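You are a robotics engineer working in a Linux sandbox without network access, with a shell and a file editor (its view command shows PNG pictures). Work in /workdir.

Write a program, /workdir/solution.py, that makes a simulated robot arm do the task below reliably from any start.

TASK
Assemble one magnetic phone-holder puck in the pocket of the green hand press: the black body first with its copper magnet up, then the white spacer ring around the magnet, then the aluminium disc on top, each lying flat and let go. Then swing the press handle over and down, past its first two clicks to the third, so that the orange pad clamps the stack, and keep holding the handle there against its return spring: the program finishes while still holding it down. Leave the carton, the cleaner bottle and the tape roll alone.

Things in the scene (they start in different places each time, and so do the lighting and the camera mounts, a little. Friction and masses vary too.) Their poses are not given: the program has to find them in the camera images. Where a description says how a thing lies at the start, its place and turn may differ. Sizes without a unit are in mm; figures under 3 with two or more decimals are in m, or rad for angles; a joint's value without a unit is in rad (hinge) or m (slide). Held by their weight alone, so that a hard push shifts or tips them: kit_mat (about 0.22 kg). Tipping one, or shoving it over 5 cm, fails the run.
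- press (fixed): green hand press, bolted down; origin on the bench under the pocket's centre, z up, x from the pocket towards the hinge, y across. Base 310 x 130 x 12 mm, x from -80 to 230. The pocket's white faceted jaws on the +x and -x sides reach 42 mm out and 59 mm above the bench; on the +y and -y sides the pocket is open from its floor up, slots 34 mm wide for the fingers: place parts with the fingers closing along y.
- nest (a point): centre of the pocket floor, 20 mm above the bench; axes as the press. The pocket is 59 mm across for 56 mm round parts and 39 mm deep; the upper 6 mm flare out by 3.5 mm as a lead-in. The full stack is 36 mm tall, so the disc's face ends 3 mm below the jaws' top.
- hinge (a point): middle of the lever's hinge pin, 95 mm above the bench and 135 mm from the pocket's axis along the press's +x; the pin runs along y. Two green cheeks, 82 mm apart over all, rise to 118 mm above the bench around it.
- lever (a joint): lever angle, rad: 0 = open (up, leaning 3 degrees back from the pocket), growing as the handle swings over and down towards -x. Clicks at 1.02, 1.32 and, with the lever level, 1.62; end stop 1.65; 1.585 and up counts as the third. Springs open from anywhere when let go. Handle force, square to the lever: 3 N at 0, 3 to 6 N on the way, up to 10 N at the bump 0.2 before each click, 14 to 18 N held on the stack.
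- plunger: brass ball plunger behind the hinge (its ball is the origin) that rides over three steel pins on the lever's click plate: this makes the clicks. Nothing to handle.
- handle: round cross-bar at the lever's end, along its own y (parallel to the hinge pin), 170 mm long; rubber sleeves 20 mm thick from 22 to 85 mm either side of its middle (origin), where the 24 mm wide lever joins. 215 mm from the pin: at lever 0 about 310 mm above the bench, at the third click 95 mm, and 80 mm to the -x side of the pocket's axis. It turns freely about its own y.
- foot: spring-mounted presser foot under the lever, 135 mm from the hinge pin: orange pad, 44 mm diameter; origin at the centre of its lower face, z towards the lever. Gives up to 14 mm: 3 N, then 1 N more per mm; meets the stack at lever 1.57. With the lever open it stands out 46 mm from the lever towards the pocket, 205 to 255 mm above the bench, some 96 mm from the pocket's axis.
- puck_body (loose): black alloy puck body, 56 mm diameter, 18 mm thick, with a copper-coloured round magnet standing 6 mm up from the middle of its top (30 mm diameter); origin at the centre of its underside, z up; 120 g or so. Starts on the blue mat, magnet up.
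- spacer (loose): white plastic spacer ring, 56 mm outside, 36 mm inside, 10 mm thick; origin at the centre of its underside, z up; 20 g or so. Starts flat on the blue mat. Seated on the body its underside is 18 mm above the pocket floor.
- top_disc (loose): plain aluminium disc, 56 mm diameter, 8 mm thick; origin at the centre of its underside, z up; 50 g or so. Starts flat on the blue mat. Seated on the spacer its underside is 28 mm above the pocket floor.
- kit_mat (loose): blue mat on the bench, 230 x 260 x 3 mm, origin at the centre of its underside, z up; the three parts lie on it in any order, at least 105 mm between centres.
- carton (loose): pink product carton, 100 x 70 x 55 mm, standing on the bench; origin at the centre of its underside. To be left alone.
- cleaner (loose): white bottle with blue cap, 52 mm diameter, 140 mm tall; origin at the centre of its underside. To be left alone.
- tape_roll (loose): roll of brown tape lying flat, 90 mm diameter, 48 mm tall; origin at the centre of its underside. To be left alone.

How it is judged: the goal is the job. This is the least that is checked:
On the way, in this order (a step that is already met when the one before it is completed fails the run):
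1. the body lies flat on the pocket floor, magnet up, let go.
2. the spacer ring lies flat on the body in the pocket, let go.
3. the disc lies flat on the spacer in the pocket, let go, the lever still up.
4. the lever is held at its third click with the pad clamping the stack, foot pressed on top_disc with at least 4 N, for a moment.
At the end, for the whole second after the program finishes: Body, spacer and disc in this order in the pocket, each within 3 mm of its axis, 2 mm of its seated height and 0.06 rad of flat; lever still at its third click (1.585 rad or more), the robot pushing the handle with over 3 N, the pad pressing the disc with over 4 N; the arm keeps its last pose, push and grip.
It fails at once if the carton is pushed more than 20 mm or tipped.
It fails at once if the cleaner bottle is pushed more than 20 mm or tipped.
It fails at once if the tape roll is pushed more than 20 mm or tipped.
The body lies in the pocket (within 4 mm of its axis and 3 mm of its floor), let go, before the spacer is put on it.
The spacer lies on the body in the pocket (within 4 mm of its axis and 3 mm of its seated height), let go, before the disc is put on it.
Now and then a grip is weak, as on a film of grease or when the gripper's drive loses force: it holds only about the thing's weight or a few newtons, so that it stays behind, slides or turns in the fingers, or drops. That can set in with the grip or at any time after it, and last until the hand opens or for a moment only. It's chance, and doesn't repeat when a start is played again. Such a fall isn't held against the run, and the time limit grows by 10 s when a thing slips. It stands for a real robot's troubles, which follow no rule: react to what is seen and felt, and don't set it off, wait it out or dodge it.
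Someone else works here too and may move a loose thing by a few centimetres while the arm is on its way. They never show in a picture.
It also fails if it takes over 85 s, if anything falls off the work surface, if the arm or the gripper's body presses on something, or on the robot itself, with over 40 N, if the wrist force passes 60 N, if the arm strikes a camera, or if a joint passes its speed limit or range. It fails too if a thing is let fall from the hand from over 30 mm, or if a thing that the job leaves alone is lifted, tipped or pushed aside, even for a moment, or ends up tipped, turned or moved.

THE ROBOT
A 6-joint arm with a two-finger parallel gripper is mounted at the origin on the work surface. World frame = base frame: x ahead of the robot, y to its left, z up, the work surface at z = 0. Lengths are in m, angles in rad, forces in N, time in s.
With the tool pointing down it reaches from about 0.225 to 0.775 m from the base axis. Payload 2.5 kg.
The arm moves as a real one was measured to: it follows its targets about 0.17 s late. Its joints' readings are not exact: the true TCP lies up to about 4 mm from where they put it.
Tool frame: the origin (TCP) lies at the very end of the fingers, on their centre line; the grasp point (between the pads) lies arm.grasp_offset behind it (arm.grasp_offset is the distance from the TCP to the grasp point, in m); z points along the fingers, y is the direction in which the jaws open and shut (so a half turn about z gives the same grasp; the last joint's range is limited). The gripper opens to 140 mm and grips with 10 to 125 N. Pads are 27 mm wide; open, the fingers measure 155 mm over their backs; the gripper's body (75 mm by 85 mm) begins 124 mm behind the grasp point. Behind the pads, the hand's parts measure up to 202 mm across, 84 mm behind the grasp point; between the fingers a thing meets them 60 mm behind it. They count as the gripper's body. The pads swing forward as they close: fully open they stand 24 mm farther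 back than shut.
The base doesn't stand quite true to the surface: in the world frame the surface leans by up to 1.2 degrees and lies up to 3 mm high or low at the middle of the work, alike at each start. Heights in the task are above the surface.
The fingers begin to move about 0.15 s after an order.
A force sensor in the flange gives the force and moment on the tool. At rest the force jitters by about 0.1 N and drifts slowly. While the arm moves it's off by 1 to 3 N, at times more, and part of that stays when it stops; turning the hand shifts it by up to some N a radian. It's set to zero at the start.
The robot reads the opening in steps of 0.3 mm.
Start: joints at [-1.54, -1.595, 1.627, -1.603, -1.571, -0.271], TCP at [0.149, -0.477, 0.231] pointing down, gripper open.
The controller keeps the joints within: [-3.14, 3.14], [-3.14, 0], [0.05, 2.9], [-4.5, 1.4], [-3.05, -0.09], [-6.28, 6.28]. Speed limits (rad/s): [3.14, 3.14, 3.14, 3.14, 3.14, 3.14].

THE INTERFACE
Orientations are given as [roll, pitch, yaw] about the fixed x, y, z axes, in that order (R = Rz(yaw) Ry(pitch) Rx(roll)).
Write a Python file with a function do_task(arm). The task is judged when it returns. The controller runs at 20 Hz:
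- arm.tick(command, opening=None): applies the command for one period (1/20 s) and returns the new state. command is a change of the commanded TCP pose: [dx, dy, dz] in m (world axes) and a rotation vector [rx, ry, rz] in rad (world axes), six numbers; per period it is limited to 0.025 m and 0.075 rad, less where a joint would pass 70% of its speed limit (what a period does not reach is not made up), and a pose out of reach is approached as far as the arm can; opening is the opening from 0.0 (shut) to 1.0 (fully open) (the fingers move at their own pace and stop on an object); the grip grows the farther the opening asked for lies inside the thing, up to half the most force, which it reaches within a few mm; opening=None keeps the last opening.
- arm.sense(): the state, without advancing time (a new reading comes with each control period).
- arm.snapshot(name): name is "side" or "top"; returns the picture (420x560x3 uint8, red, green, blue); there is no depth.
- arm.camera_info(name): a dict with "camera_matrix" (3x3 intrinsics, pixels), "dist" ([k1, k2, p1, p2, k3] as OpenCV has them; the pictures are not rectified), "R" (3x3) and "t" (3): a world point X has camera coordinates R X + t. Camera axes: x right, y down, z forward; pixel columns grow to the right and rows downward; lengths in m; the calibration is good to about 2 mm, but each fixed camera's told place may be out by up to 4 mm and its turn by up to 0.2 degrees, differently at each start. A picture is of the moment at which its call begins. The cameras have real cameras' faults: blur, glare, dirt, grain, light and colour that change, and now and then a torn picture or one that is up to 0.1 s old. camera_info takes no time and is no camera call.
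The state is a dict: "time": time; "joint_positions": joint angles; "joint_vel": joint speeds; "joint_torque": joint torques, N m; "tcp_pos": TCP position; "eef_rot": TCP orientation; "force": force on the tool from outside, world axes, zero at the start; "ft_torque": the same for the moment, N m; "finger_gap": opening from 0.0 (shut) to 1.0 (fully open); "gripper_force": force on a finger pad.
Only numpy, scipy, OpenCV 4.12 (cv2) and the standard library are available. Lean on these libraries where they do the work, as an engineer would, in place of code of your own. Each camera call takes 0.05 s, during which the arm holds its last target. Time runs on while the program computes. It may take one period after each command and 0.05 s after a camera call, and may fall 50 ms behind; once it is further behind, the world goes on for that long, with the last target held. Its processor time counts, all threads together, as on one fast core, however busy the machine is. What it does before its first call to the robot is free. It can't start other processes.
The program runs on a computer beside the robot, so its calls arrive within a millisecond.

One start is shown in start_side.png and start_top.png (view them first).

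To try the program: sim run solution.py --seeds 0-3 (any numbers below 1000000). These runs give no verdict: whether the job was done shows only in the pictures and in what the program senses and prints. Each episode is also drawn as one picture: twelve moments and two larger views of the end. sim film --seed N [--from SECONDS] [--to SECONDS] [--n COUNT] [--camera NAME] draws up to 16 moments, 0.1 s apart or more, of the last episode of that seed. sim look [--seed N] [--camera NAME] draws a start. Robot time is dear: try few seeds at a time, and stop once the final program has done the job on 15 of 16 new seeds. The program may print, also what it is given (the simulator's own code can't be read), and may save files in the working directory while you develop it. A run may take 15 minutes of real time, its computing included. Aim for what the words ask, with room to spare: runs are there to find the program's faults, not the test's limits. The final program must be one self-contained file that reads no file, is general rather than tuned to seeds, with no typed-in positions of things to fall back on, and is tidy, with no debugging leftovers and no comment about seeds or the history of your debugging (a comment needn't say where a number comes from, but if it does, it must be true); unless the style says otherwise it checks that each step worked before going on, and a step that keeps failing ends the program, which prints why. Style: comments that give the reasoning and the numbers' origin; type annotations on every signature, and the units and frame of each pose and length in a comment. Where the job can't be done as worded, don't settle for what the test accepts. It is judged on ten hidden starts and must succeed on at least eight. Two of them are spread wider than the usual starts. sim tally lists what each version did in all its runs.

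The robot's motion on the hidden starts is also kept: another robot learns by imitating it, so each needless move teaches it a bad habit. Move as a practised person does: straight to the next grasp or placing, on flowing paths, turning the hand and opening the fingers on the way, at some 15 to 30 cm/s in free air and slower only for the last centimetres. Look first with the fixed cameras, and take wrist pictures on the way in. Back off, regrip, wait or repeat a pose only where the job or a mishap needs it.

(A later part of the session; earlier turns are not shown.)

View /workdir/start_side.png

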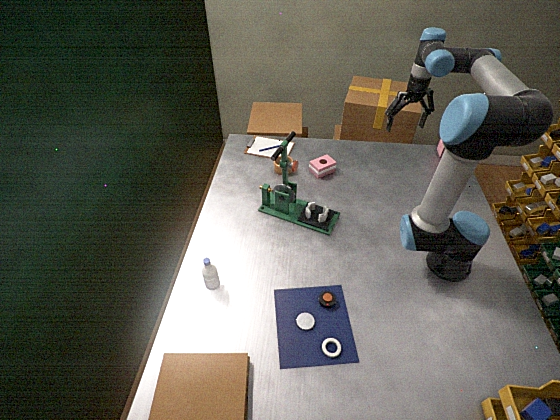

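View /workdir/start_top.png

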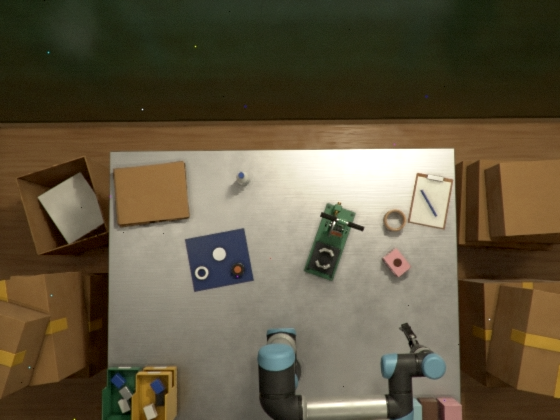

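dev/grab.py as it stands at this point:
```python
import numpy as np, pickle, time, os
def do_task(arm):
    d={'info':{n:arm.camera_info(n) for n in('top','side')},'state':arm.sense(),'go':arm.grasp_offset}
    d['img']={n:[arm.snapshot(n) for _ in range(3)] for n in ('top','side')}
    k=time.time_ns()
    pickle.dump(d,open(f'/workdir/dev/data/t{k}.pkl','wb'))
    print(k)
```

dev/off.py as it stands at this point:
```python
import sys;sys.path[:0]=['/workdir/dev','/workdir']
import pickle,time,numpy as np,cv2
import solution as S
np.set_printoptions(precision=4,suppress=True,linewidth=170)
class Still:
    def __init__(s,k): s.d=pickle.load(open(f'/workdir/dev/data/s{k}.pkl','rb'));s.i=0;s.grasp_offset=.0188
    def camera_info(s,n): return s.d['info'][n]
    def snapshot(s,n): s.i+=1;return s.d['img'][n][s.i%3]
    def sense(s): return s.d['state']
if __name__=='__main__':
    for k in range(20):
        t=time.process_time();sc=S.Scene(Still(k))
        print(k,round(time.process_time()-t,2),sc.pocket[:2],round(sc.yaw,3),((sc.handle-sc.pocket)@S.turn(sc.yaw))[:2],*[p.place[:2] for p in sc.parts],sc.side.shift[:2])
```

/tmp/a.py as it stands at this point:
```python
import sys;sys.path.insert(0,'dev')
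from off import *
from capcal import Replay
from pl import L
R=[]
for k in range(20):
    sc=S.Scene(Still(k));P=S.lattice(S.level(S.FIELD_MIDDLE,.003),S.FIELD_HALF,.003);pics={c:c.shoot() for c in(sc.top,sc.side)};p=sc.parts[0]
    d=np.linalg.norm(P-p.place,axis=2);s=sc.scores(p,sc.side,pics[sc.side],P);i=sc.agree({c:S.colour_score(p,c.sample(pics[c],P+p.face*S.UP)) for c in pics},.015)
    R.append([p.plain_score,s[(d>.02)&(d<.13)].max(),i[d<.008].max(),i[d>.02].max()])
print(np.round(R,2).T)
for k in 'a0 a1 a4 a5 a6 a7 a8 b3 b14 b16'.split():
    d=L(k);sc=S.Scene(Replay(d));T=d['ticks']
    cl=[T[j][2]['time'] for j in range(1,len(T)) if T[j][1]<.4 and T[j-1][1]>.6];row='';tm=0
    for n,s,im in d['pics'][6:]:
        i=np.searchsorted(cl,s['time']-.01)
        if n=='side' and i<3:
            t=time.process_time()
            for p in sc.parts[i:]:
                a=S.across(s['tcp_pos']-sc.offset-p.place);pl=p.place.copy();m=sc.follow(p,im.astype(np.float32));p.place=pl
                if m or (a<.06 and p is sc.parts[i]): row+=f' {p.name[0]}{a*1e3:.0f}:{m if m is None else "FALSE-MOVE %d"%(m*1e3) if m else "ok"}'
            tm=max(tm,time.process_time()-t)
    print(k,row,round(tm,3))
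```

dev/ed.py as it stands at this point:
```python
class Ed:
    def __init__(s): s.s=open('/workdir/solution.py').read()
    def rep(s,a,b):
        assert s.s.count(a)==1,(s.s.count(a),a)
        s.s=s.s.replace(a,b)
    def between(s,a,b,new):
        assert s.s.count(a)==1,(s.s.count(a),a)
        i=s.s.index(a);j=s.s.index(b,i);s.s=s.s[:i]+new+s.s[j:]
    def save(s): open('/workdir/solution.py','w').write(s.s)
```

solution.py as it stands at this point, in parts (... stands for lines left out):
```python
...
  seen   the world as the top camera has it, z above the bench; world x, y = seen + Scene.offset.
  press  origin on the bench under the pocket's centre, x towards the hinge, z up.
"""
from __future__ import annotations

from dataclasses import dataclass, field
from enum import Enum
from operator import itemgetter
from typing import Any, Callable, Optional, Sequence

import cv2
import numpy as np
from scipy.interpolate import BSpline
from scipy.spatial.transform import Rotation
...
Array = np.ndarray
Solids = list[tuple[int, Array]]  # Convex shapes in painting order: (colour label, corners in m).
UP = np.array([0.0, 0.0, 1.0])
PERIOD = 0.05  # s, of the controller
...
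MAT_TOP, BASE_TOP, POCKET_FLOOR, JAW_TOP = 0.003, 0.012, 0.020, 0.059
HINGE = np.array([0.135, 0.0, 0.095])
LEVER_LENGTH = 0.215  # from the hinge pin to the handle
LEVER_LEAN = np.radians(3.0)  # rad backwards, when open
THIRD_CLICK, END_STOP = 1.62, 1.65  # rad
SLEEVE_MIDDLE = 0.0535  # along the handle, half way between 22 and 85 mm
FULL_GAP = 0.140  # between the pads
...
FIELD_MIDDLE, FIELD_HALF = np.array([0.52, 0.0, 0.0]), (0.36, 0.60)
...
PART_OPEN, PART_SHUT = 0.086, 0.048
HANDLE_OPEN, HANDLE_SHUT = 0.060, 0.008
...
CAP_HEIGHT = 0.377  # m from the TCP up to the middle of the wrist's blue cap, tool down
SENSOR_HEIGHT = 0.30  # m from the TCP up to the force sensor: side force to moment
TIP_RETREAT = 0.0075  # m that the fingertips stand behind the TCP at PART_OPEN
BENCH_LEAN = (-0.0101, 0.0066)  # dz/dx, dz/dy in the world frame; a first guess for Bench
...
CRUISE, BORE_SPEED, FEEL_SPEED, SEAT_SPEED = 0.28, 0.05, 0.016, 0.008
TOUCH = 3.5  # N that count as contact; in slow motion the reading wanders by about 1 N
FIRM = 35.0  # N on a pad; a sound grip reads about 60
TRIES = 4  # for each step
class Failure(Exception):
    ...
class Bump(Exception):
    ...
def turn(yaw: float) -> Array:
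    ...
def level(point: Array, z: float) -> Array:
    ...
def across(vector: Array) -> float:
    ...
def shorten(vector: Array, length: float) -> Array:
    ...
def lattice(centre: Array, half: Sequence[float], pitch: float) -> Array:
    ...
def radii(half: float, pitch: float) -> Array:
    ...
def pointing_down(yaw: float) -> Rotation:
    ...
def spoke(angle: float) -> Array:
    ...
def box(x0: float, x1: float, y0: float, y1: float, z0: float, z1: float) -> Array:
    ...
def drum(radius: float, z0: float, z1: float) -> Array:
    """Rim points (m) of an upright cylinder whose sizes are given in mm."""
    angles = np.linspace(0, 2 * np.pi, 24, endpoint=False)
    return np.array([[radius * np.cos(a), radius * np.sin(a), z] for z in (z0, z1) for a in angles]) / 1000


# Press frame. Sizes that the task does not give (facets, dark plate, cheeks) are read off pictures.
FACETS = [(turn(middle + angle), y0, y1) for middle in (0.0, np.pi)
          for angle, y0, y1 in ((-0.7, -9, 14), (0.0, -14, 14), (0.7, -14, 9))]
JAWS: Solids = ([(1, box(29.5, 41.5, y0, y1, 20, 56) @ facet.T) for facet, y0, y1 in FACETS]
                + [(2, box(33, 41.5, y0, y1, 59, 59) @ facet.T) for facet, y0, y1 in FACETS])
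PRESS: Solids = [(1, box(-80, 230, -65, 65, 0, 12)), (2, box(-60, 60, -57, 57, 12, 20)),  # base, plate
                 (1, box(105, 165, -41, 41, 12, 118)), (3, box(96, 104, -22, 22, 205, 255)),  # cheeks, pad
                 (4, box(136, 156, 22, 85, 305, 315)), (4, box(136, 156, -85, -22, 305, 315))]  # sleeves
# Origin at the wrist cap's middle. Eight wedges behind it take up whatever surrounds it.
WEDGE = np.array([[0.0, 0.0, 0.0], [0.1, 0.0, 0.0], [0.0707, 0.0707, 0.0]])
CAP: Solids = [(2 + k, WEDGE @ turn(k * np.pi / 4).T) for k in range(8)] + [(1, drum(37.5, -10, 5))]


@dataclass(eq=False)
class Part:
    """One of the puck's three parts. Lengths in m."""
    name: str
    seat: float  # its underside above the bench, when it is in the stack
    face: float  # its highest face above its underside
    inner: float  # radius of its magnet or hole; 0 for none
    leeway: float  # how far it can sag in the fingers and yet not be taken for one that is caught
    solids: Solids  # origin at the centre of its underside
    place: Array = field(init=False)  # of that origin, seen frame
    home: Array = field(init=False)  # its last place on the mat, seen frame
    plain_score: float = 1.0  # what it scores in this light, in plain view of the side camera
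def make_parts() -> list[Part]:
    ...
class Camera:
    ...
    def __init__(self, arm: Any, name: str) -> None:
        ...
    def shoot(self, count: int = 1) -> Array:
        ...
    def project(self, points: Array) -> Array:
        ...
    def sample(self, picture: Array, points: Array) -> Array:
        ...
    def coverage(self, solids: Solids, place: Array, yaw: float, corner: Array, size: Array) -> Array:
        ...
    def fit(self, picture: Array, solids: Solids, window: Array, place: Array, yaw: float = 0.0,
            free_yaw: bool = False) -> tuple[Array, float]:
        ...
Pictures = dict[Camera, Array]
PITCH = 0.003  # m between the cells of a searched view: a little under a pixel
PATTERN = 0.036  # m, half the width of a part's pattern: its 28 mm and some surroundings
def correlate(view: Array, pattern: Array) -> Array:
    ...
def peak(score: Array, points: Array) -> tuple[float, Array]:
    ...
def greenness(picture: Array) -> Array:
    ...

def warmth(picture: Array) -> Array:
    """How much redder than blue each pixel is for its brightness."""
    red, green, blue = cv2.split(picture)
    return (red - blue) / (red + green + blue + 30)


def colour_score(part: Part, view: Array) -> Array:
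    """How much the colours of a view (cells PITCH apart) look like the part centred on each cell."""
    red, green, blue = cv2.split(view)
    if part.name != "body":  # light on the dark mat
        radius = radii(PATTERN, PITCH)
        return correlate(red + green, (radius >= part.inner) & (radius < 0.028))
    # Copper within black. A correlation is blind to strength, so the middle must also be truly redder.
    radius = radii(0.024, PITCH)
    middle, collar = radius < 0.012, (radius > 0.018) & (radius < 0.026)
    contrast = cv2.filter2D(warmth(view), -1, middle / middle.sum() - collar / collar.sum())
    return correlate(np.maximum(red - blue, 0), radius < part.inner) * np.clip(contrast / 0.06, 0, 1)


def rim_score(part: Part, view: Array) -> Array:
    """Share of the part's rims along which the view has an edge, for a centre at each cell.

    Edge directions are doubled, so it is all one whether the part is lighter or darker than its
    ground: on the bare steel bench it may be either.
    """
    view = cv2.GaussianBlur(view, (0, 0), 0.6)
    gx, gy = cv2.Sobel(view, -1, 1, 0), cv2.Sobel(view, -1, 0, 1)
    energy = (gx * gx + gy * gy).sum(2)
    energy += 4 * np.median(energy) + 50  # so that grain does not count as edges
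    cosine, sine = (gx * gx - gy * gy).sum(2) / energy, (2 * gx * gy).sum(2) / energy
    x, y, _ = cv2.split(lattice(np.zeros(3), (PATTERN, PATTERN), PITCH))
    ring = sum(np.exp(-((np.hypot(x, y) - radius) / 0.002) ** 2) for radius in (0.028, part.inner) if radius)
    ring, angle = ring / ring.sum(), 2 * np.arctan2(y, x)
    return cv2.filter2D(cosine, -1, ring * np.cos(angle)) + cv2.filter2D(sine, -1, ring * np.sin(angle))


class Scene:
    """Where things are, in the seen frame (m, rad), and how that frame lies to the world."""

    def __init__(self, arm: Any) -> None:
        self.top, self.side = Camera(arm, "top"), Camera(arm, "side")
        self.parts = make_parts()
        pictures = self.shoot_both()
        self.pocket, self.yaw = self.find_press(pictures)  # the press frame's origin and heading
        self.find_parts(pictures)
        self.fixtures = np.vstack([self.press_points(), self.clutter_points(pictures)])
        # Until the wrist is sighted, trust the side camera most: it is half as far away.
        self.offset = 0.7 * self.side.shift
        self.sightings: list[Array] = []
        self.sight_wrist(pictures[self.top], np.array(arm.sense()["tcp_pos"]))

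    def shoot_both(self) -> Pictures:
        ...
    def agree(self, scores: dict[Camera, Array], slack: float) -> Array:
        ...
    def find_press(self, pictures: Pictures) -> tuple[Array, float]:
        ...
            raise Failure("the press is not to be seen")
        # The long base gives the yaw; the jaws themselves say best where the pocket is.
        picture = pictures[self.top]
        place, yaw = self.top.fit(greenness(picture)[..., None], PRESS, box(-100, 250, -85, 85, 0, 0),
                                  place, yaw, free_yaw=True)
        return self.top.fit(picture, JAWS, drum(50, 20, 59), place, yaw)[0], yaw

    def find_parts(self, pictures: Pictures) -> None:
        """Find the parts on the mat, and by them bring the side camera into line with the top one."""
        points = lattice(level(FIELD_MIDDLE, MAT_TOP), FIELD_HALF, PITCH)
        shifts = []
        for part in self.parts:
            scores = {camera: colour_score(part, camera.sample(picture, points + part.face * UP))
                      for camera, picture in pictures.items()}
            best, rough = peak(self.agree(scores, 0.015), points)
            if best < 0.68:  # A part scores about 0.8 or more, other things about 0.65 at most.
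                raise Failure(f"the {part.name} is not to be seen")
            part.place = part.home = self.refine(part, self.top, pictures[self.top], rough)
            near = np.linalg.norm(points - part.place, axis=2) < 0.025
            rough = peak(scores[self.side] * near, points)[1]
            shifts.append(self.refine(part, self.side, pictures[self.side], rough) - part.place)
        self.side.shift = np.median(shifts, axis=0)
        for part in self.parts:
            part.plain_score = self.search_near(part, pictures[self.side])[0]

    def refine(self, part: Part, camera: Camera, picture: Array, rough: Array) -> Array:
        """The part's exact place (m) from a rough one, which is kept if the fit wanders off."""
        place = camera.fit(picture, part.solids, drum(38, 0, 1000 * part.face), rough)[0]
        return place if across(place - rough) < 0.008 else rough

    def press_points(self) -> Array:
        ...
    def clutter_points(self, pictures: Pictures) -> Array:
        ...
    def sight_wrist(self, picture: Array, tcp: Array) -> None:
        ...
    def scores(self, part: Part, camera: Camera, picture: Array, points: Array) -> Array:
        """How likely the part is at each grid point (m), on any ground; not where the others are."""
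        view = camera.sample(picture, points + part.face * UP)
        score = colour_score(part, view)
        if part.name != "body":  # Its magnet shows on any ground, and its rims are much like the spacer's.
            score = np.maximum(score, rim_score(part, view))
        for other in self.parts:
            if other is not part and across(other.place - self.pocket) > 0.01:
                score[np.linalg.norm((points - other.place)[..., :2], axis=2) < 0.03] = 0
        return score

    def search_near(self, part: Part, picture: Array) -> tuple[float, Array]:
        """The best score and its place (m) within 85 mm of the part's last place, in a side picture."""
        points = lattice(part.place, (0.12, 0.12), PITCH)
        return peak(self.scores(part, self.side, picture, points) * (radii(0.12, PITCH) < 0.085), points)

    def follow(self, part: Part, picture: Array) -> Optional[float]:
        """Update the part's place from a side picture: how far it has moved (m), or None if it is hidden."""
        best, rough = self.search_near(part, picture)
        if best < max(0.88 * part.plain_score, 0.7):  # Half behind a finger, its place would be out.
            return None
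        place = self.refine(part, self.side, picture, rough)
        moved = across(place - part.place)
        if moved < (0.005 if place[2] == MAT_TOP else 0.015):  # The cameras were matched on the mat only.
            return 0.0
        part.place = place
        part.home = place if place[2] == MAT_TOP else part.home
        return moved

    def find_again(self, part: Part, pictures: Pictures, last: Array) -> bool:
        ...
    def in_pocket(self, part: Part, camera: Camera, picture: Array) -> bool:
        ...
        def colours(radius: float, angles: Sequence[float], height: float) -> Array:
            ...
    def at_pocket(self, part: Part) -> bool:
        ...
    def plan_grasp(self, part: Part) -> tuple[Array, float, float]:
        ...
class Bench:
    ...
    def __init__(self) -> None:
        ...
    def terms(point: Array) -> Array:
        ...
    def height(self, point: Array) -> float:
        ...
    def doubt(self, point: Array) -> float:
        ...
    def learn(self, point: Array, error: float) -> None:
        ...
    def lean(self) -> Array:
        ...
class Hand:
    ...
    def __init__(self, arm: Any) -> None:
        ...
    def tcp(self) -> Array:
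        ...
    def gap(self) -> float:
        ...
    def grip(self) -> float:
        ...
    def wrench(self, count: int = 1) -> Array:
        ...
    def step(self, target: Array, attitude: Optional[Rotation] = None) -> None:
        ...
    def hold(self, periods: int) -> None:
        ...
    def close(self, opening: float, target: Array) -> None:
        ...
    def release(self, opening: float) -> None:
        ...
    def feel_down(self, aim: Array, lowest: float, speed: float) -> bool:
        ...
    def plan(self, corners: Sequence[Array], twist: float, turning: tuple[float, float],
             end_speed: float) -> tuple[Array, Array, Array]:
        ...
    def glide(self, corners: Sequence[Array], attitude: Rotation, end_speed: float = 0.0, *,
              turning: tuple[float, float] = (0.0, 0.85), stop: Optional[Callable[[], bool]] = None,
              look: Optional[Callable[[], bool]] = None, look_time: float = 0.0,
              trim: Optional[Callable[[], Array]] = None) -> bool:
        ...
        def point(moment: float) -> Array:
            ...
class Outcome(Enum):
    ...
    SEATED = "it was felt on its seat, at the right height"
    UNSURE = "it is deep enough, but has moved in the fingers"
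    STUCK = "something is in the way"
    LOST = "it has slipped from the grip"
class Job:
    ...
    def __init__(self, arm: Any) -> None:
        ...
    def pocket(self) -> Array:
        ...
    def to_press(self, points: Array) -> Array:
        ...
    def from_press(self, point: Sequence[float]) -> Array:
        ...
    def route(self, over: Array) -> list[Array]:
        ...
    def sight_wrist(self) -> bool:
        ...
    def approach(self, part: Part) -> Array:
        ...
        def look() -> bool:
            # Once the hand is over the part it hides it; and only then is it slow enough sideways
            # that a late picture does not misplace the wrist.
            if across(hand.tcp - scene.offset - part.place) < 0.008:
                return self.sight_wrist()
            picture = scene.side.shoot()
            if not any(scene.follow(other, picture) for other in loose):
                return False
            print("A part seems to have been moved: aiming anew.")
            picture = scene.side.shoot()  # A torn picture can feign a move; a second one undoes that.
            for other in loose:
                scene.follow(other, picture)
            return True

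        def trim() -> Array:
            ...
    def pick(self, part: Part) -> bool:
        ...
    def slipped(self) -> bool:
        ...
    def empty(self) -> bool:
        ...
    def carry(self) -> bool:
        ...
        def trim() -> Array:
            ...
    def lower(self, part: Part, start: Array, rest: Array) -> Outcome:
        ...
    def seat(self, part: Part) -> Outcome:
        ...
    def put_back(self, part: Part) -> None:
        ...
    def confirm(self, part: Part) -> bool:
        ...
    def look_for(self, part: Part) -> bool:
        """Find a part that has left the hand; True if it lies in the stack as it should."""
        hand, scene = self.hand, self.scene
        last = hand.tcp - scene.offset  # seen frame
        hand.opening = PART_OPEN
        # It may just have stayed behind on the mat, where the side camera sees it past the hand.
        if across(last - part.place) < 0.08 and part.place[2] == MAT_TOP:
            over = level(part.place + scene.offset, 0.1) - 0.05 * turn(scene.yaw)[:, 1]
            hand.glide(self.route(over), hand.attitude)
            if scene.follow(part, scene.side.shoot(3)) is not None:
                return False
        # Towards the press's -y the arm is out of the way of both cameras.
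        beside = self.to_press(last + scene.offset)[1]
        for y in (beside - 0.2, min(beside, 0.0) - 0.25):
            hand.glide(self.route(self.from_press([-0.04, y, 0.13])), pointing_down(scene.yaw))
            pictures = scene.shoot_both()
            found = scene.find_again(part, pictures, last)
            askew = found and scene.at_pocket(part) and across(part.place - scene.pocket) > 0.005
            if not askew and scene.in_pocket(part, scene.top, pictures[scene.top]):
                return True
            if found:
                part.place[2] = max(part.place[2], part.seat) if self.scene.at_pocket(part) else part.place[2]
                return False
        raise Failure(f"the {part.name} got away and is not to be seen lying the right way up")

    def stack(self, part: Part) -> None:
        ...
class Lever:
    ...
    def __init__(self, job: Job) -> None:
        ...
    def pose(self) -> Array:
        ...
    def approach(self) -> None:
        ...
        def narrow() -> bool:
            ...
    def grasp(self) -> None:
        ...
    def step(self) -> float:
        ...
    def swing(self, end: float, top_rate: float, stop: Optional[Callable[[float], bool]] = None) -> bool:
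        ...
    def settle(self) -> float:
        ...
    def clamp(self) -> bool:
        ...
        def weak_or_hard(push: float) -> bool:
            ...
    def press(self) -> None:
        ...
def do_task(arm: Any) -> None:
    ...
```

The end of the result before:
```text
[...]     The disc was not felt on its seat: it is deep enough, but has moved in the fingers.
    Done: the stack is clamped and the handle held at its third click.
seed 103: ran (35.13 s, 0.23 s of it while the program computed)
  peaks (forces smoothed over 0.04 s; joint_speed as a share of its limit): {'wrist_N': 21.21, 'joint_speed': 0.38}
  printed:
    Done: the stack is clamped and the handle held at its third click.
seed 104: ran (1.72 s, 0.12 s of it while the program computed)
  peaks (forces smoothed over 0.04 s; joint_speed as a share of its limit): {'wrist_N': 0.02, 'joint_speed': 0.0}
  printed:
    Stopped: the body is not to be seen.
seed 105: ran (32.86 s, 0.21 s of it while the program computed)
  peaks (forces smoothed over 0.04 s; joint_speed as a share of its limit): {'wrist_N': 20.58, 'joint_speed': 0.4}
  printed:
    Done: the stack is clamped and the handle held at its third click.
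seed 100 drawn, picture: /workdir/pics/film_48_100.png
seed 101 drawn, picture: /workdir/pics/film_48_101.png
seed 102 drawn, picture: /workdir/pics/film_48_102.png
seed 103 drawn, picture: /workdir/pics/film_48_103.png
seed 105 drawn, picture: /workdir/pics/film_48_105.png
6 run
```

```bash
cd /workdir; sim run dev/grab.py --seeds 104 | tail -3; mv dev/data/t*.pkl dev/data/s104.pkl
cat > /tmp/a.py <<'E'
import sys;sys.path.insert(0,'dev')
from off import *
st=Still(104);cams=[S.Camera(st,n) for n in('top','side')];pics=[c.shoot(3) for c in cams]
cv2.imwrite('/tmp/a.png',cv2.resize(np.hstack(pics)[100:,:,::-1].astype(np.uint8),None,fx=1.8,fy=1.8,interpolation=cv2.INTER_CUBIC))
P=S.lattice(S.level(S.FIELD_MIDDLE,.003),S.FIELD_HALF,.003)
for p in S.make_parts():
    for c,im in zip(cams,pics):
        v=c.sample(im,P+p.face*S.UP);print(p.name,c.name,S.peak(S.colour_score(p,v),P),S.peak(S.rim_score(p,v),P))
E
python3 /tmp/a.py
```

View /tmp/a.png

```text
  printed:
    1799226837597839301
1 run
body top (0.937889575958252, array([0.466, 0.159, 0.003])) (0.9930156469345093, array([0.406, 0.288, 0.003]))
body side (0.9604516625404358, array([ 0.4  , -0.459,  0.003])) (0.8612579107284546, array([0.466, 0.162, 0.003]))
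spacer top (0.96795654296875, array([0.406, 0.291, 0.003])) (0.9845238924026489, array([0.406, 0.291, 0.003]))
spacer side (0.5002152919769287, array([0.499, 0.285, 0.003])) (0.8400663137435913, array([0.466, 0.15 , 0.003]))
disc top (0.9868155717849731, array([0.499, 0.285, 0.003])) (0.9926406145095825, array([0.406, 0.291, 0.003]))
disc side (0.6839250326156616, array([0.499, 0.285, 0.003])) (0.9704050421714783, array([0.499, 0.285, 0.003]))
```

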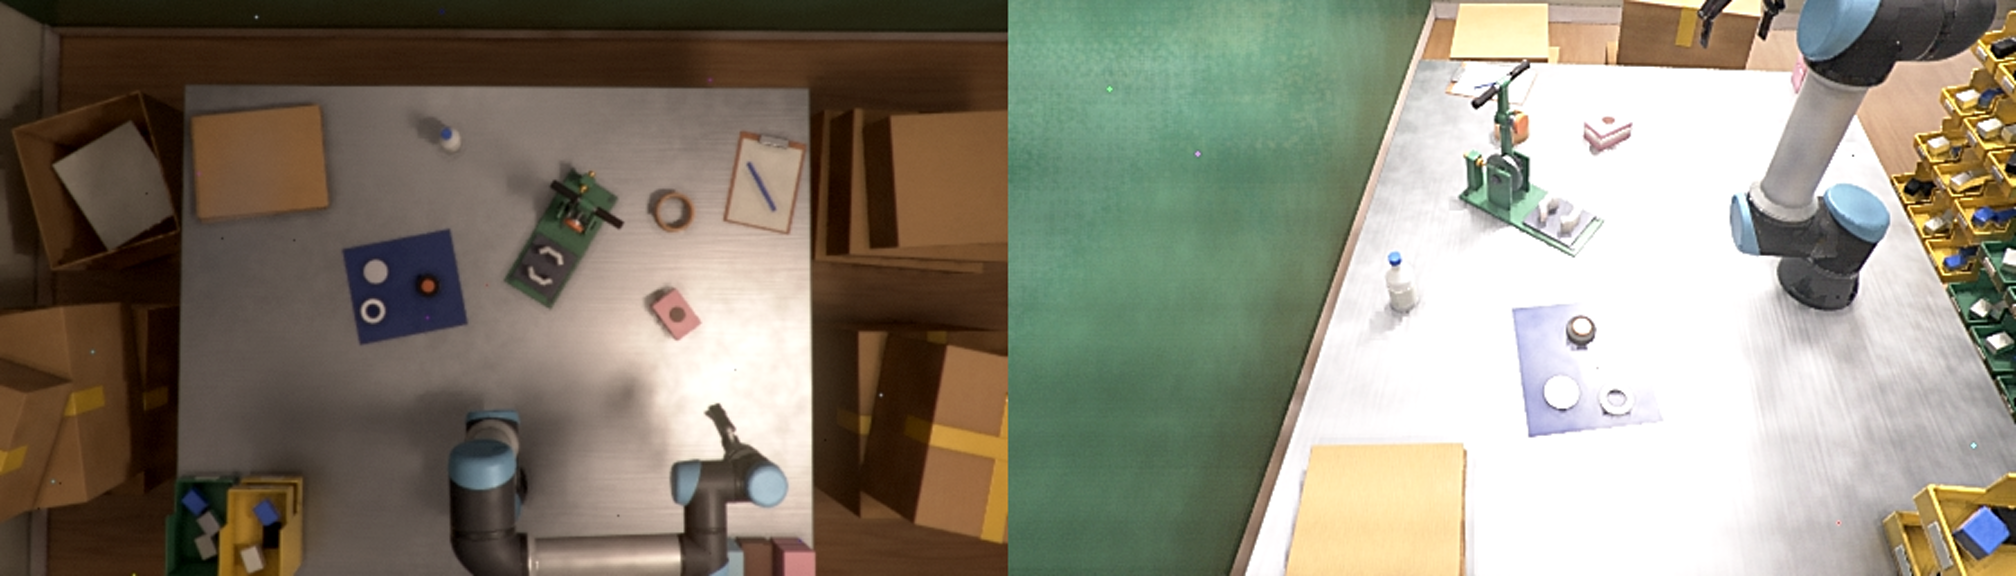

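```bash
cd /workdir; python3 - <<'E'
import sys;sys.path.insert(0,'dev')
from ed import Ed
e=Ed()
e.between('def colour_score(','def rim_score(','')
e.rep('class Scene:','''def part_score(part: Part, view: Array) -> Array:
    """How much a view (cells PITCH apart) looks like the part centred on each cell, up to 1.

    Colour or shape will do: glare takes away the one, a dark ground the other. The rims alone do
    not tell the parts apart, so the caller rules out the places of the others.
    """
    red, green, blue = cv2.split(view)
    rims = rim_score(part, view)
    if part.name != "body":  # light on the dark mat
        radius = radii(PATTERN, PITCH)
        return np.maximum(correlate(red + green, (radius >= part.inner) & (radius < 0.028)), rims)
    # Copper within black. A correlation is blind to strength, so the middle must also be truly redder.
    radius = radii(0.024, PITCH)
    middle, collar = radius < 0.012, (radius > 0.018) & (radius < 0.026)
    contrast = cv2.filter2D(warmth(view), -1, middle / middle.sum() - collar / collar.sum())
    copper = correlate(np.maximum(red - blue, 0), radius < part.inner) * np.clip(contrast / 0.06, 0, 1)
    return np.maximum(copper, np.minimum(correlate(red, radius < part.inner), rims))


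class Scene:''')
e.between("    def find_parts(","    def refine(",'''    def find_mat(self, pictures: Pictures) -> Array:
        """The middle of the mat's top (m), to a few cm: the bluest patch of its size."""
        points = lattice(level(FIELD_MIDDLE, MAT_TOP), FIELD_HALF, 2 * PITCH)
        tints = [warmth(camera.sample(picture, points)) for camera, picture in pictures.items()]
        blueness = sum(np.clip(np.median(tint) - tint, 0, 0.15) for tint in tints)
        return peak(cv2.filter2D(blueness, -1, 1.0 * (radii(0.12, 2 * PITCH) < 0.12)), points)[1]

    def find_parts(self, pictures: Pictures) -> None:
        """Find the parts on the mat, and by them bring the side camera into line with the top one."""
        points = lattice(self.find_mat(pictures), (0.21, 0.21), PITCH)
        on_mat = radii(0.21, PITCH) < 0.175  # half its diagonal
        shifts = []
        for part in self.parts:
            scores = {camera: self.scores(part, camera, picture, points) for camera, picture in pictures.items()}
            best, rough = peak(self.agree(scores, 0.018) * on_mat, points)
            if best < 0.55:  # A part that only one camera can make out still scores more.
                raise Failure(f"the {part.name} is not to be seen")
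            part.place = part.home = self.refine(part, self.top, pictures[self.top], rough)
            near = np.linalg.norm(points - part.place, axis=2) < 0.025
            rough = peak(scores[self.side] * near, points)[1]
            shifts.append(self.refine(part, self.side, pictures[self.side], rough) - part.place)
        self.side.shift = np.median(shifts, axis=0)
        # The side camera sees the parts until the hand is upon them, so it is the one to watch for
        # moves, unless glare keeps it from seeing them clearly and where the top camera does.
        trusty = np.abs(shifts - self.side.shift).max() < 0.003
        for camera in (self.side, self.top) if trusty else (self.top,):
            self.watcher = camera
            for part in self.parts:
                part.plain_score = self.search_near(part, pictures[camera])[0]
            if min(part.plain_score for part in self.parts) > 0.75:
                break

''')
e.rep("        self.parts = make_parts()\n","        self.watcher = self.side  # the camera that follows the parts\n        self.parts = make_parts()\n")
e.between("        view = camera.sample(picture, points + part.face * UP)","        for other in self.parts:","        score = part_score(part, camera.sample(picture, points + part.face * UP))\n")
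e.rep("within 85 mm of the part's last place, in a side picture.","within 85 mm of the part's last place, in the watcher's picture.")
e.rep("self.scores(part, self.side, picture, points) * (radii(0.12","self.scores(part, self.watcher, picture, points) * (radii(0.12")
e.rep("Update the part's place from a side picture: how far it has moved (m), or None if it is hidden.","Update the part's place from the watcher's picture: how far it moved (m), or None if hidden.")
e.rep("        place = self.refine(part, self.side, picture, rough)","        place = self.refine(part, self.watcher, picture, rough)")
e.rep("in plain view of the side camera","in plain view of the camera that follows it")
e.rep("    place: Array = field(init=False)  # of that origin, seen frame","    place: Array = field(default_factory=partial(np.full, 3, np.inf))  # of that origin, seen frame, once found")
e.rep("from operator import","from functools import partial\nfrom operator import")
e.rep("            picture = scene.side.shoot()\n","            picture = scene.watcher.shoot()\n")
e.rep("picture = scene.side.shoot()  # A torn","picture = scene.watcher.shoot()  # A torn")
e.rep("if across(last - part.place) < 0.08 and part.place[2] == MAT_TOP:","if across(last - part.place) < 0.08 and part.place[2] == MAT_TOP and scene.watcher is scene.side:")
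e.save()
E
cat > /tmp/lk.sh <<'E'
cd /workdir
for s in $(seq 200 339); do for c in top side; do f=$(sim look --seed $s --camera $c | awk '{print $2}'); mv $f dev/looks/${c}_$s.png; done; done
E
time bash /tmp/lk.sh
python3 - <<'E'
import cv2,numpy as np
out={}
for c,(y0,y1,x0,x1) in (('top',(200,310,170,350)),('side',(190,370,230,380))):
    st={}
    for s in range(200,340):
        im=cv2.imread(f'dev/looks/{c}_{s}.png')[y0:y1,x0:x1].astype(float);b=(im[...,0]-im[...,2])/(im.sum(2)+30);b-=np.median(b)
        st[s]=(np.percentile(b,95),np.percentile(im.mean(2),8),im.mean())
    out[c]=sorted(st,key=lambda s:st[s][0])[:5]+sorted(st,key=lambda s:-st[s][1])[:4]+sorted(st,key=lambda s:st[s][2])[:2]
S=sorted(set(out['top']+out['side']));print(','.join(map(str,S)),len(S))
ims=[np.hstack([cv2.imread(f'dev/looks/top_{s}.png')[150:400,150:450],cv2.imread(f'dev/looks/side_{s}.png')[130:380,200:420]]) for s in S]
for s,i in zip(S,ims): cv2.putText(i,str(s),(3,18),0,.6,(0,0,255),2)
ims+=[ims[0]*0]*(-len(ims)%4)
cv2.imwrite('/tmp/a.png',np.vstack([np.hstack(ims[i:i+4]) for i in range(0,len(ims),4)]))
E
```

View /tmp/a.png

```text
211,213,217,220,239,241,243,247,248,265,267,278,282,286,296,301,320,323,332,333 20

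real	6m19.939s
user	0m7.481s
sys	0m2.109s
```

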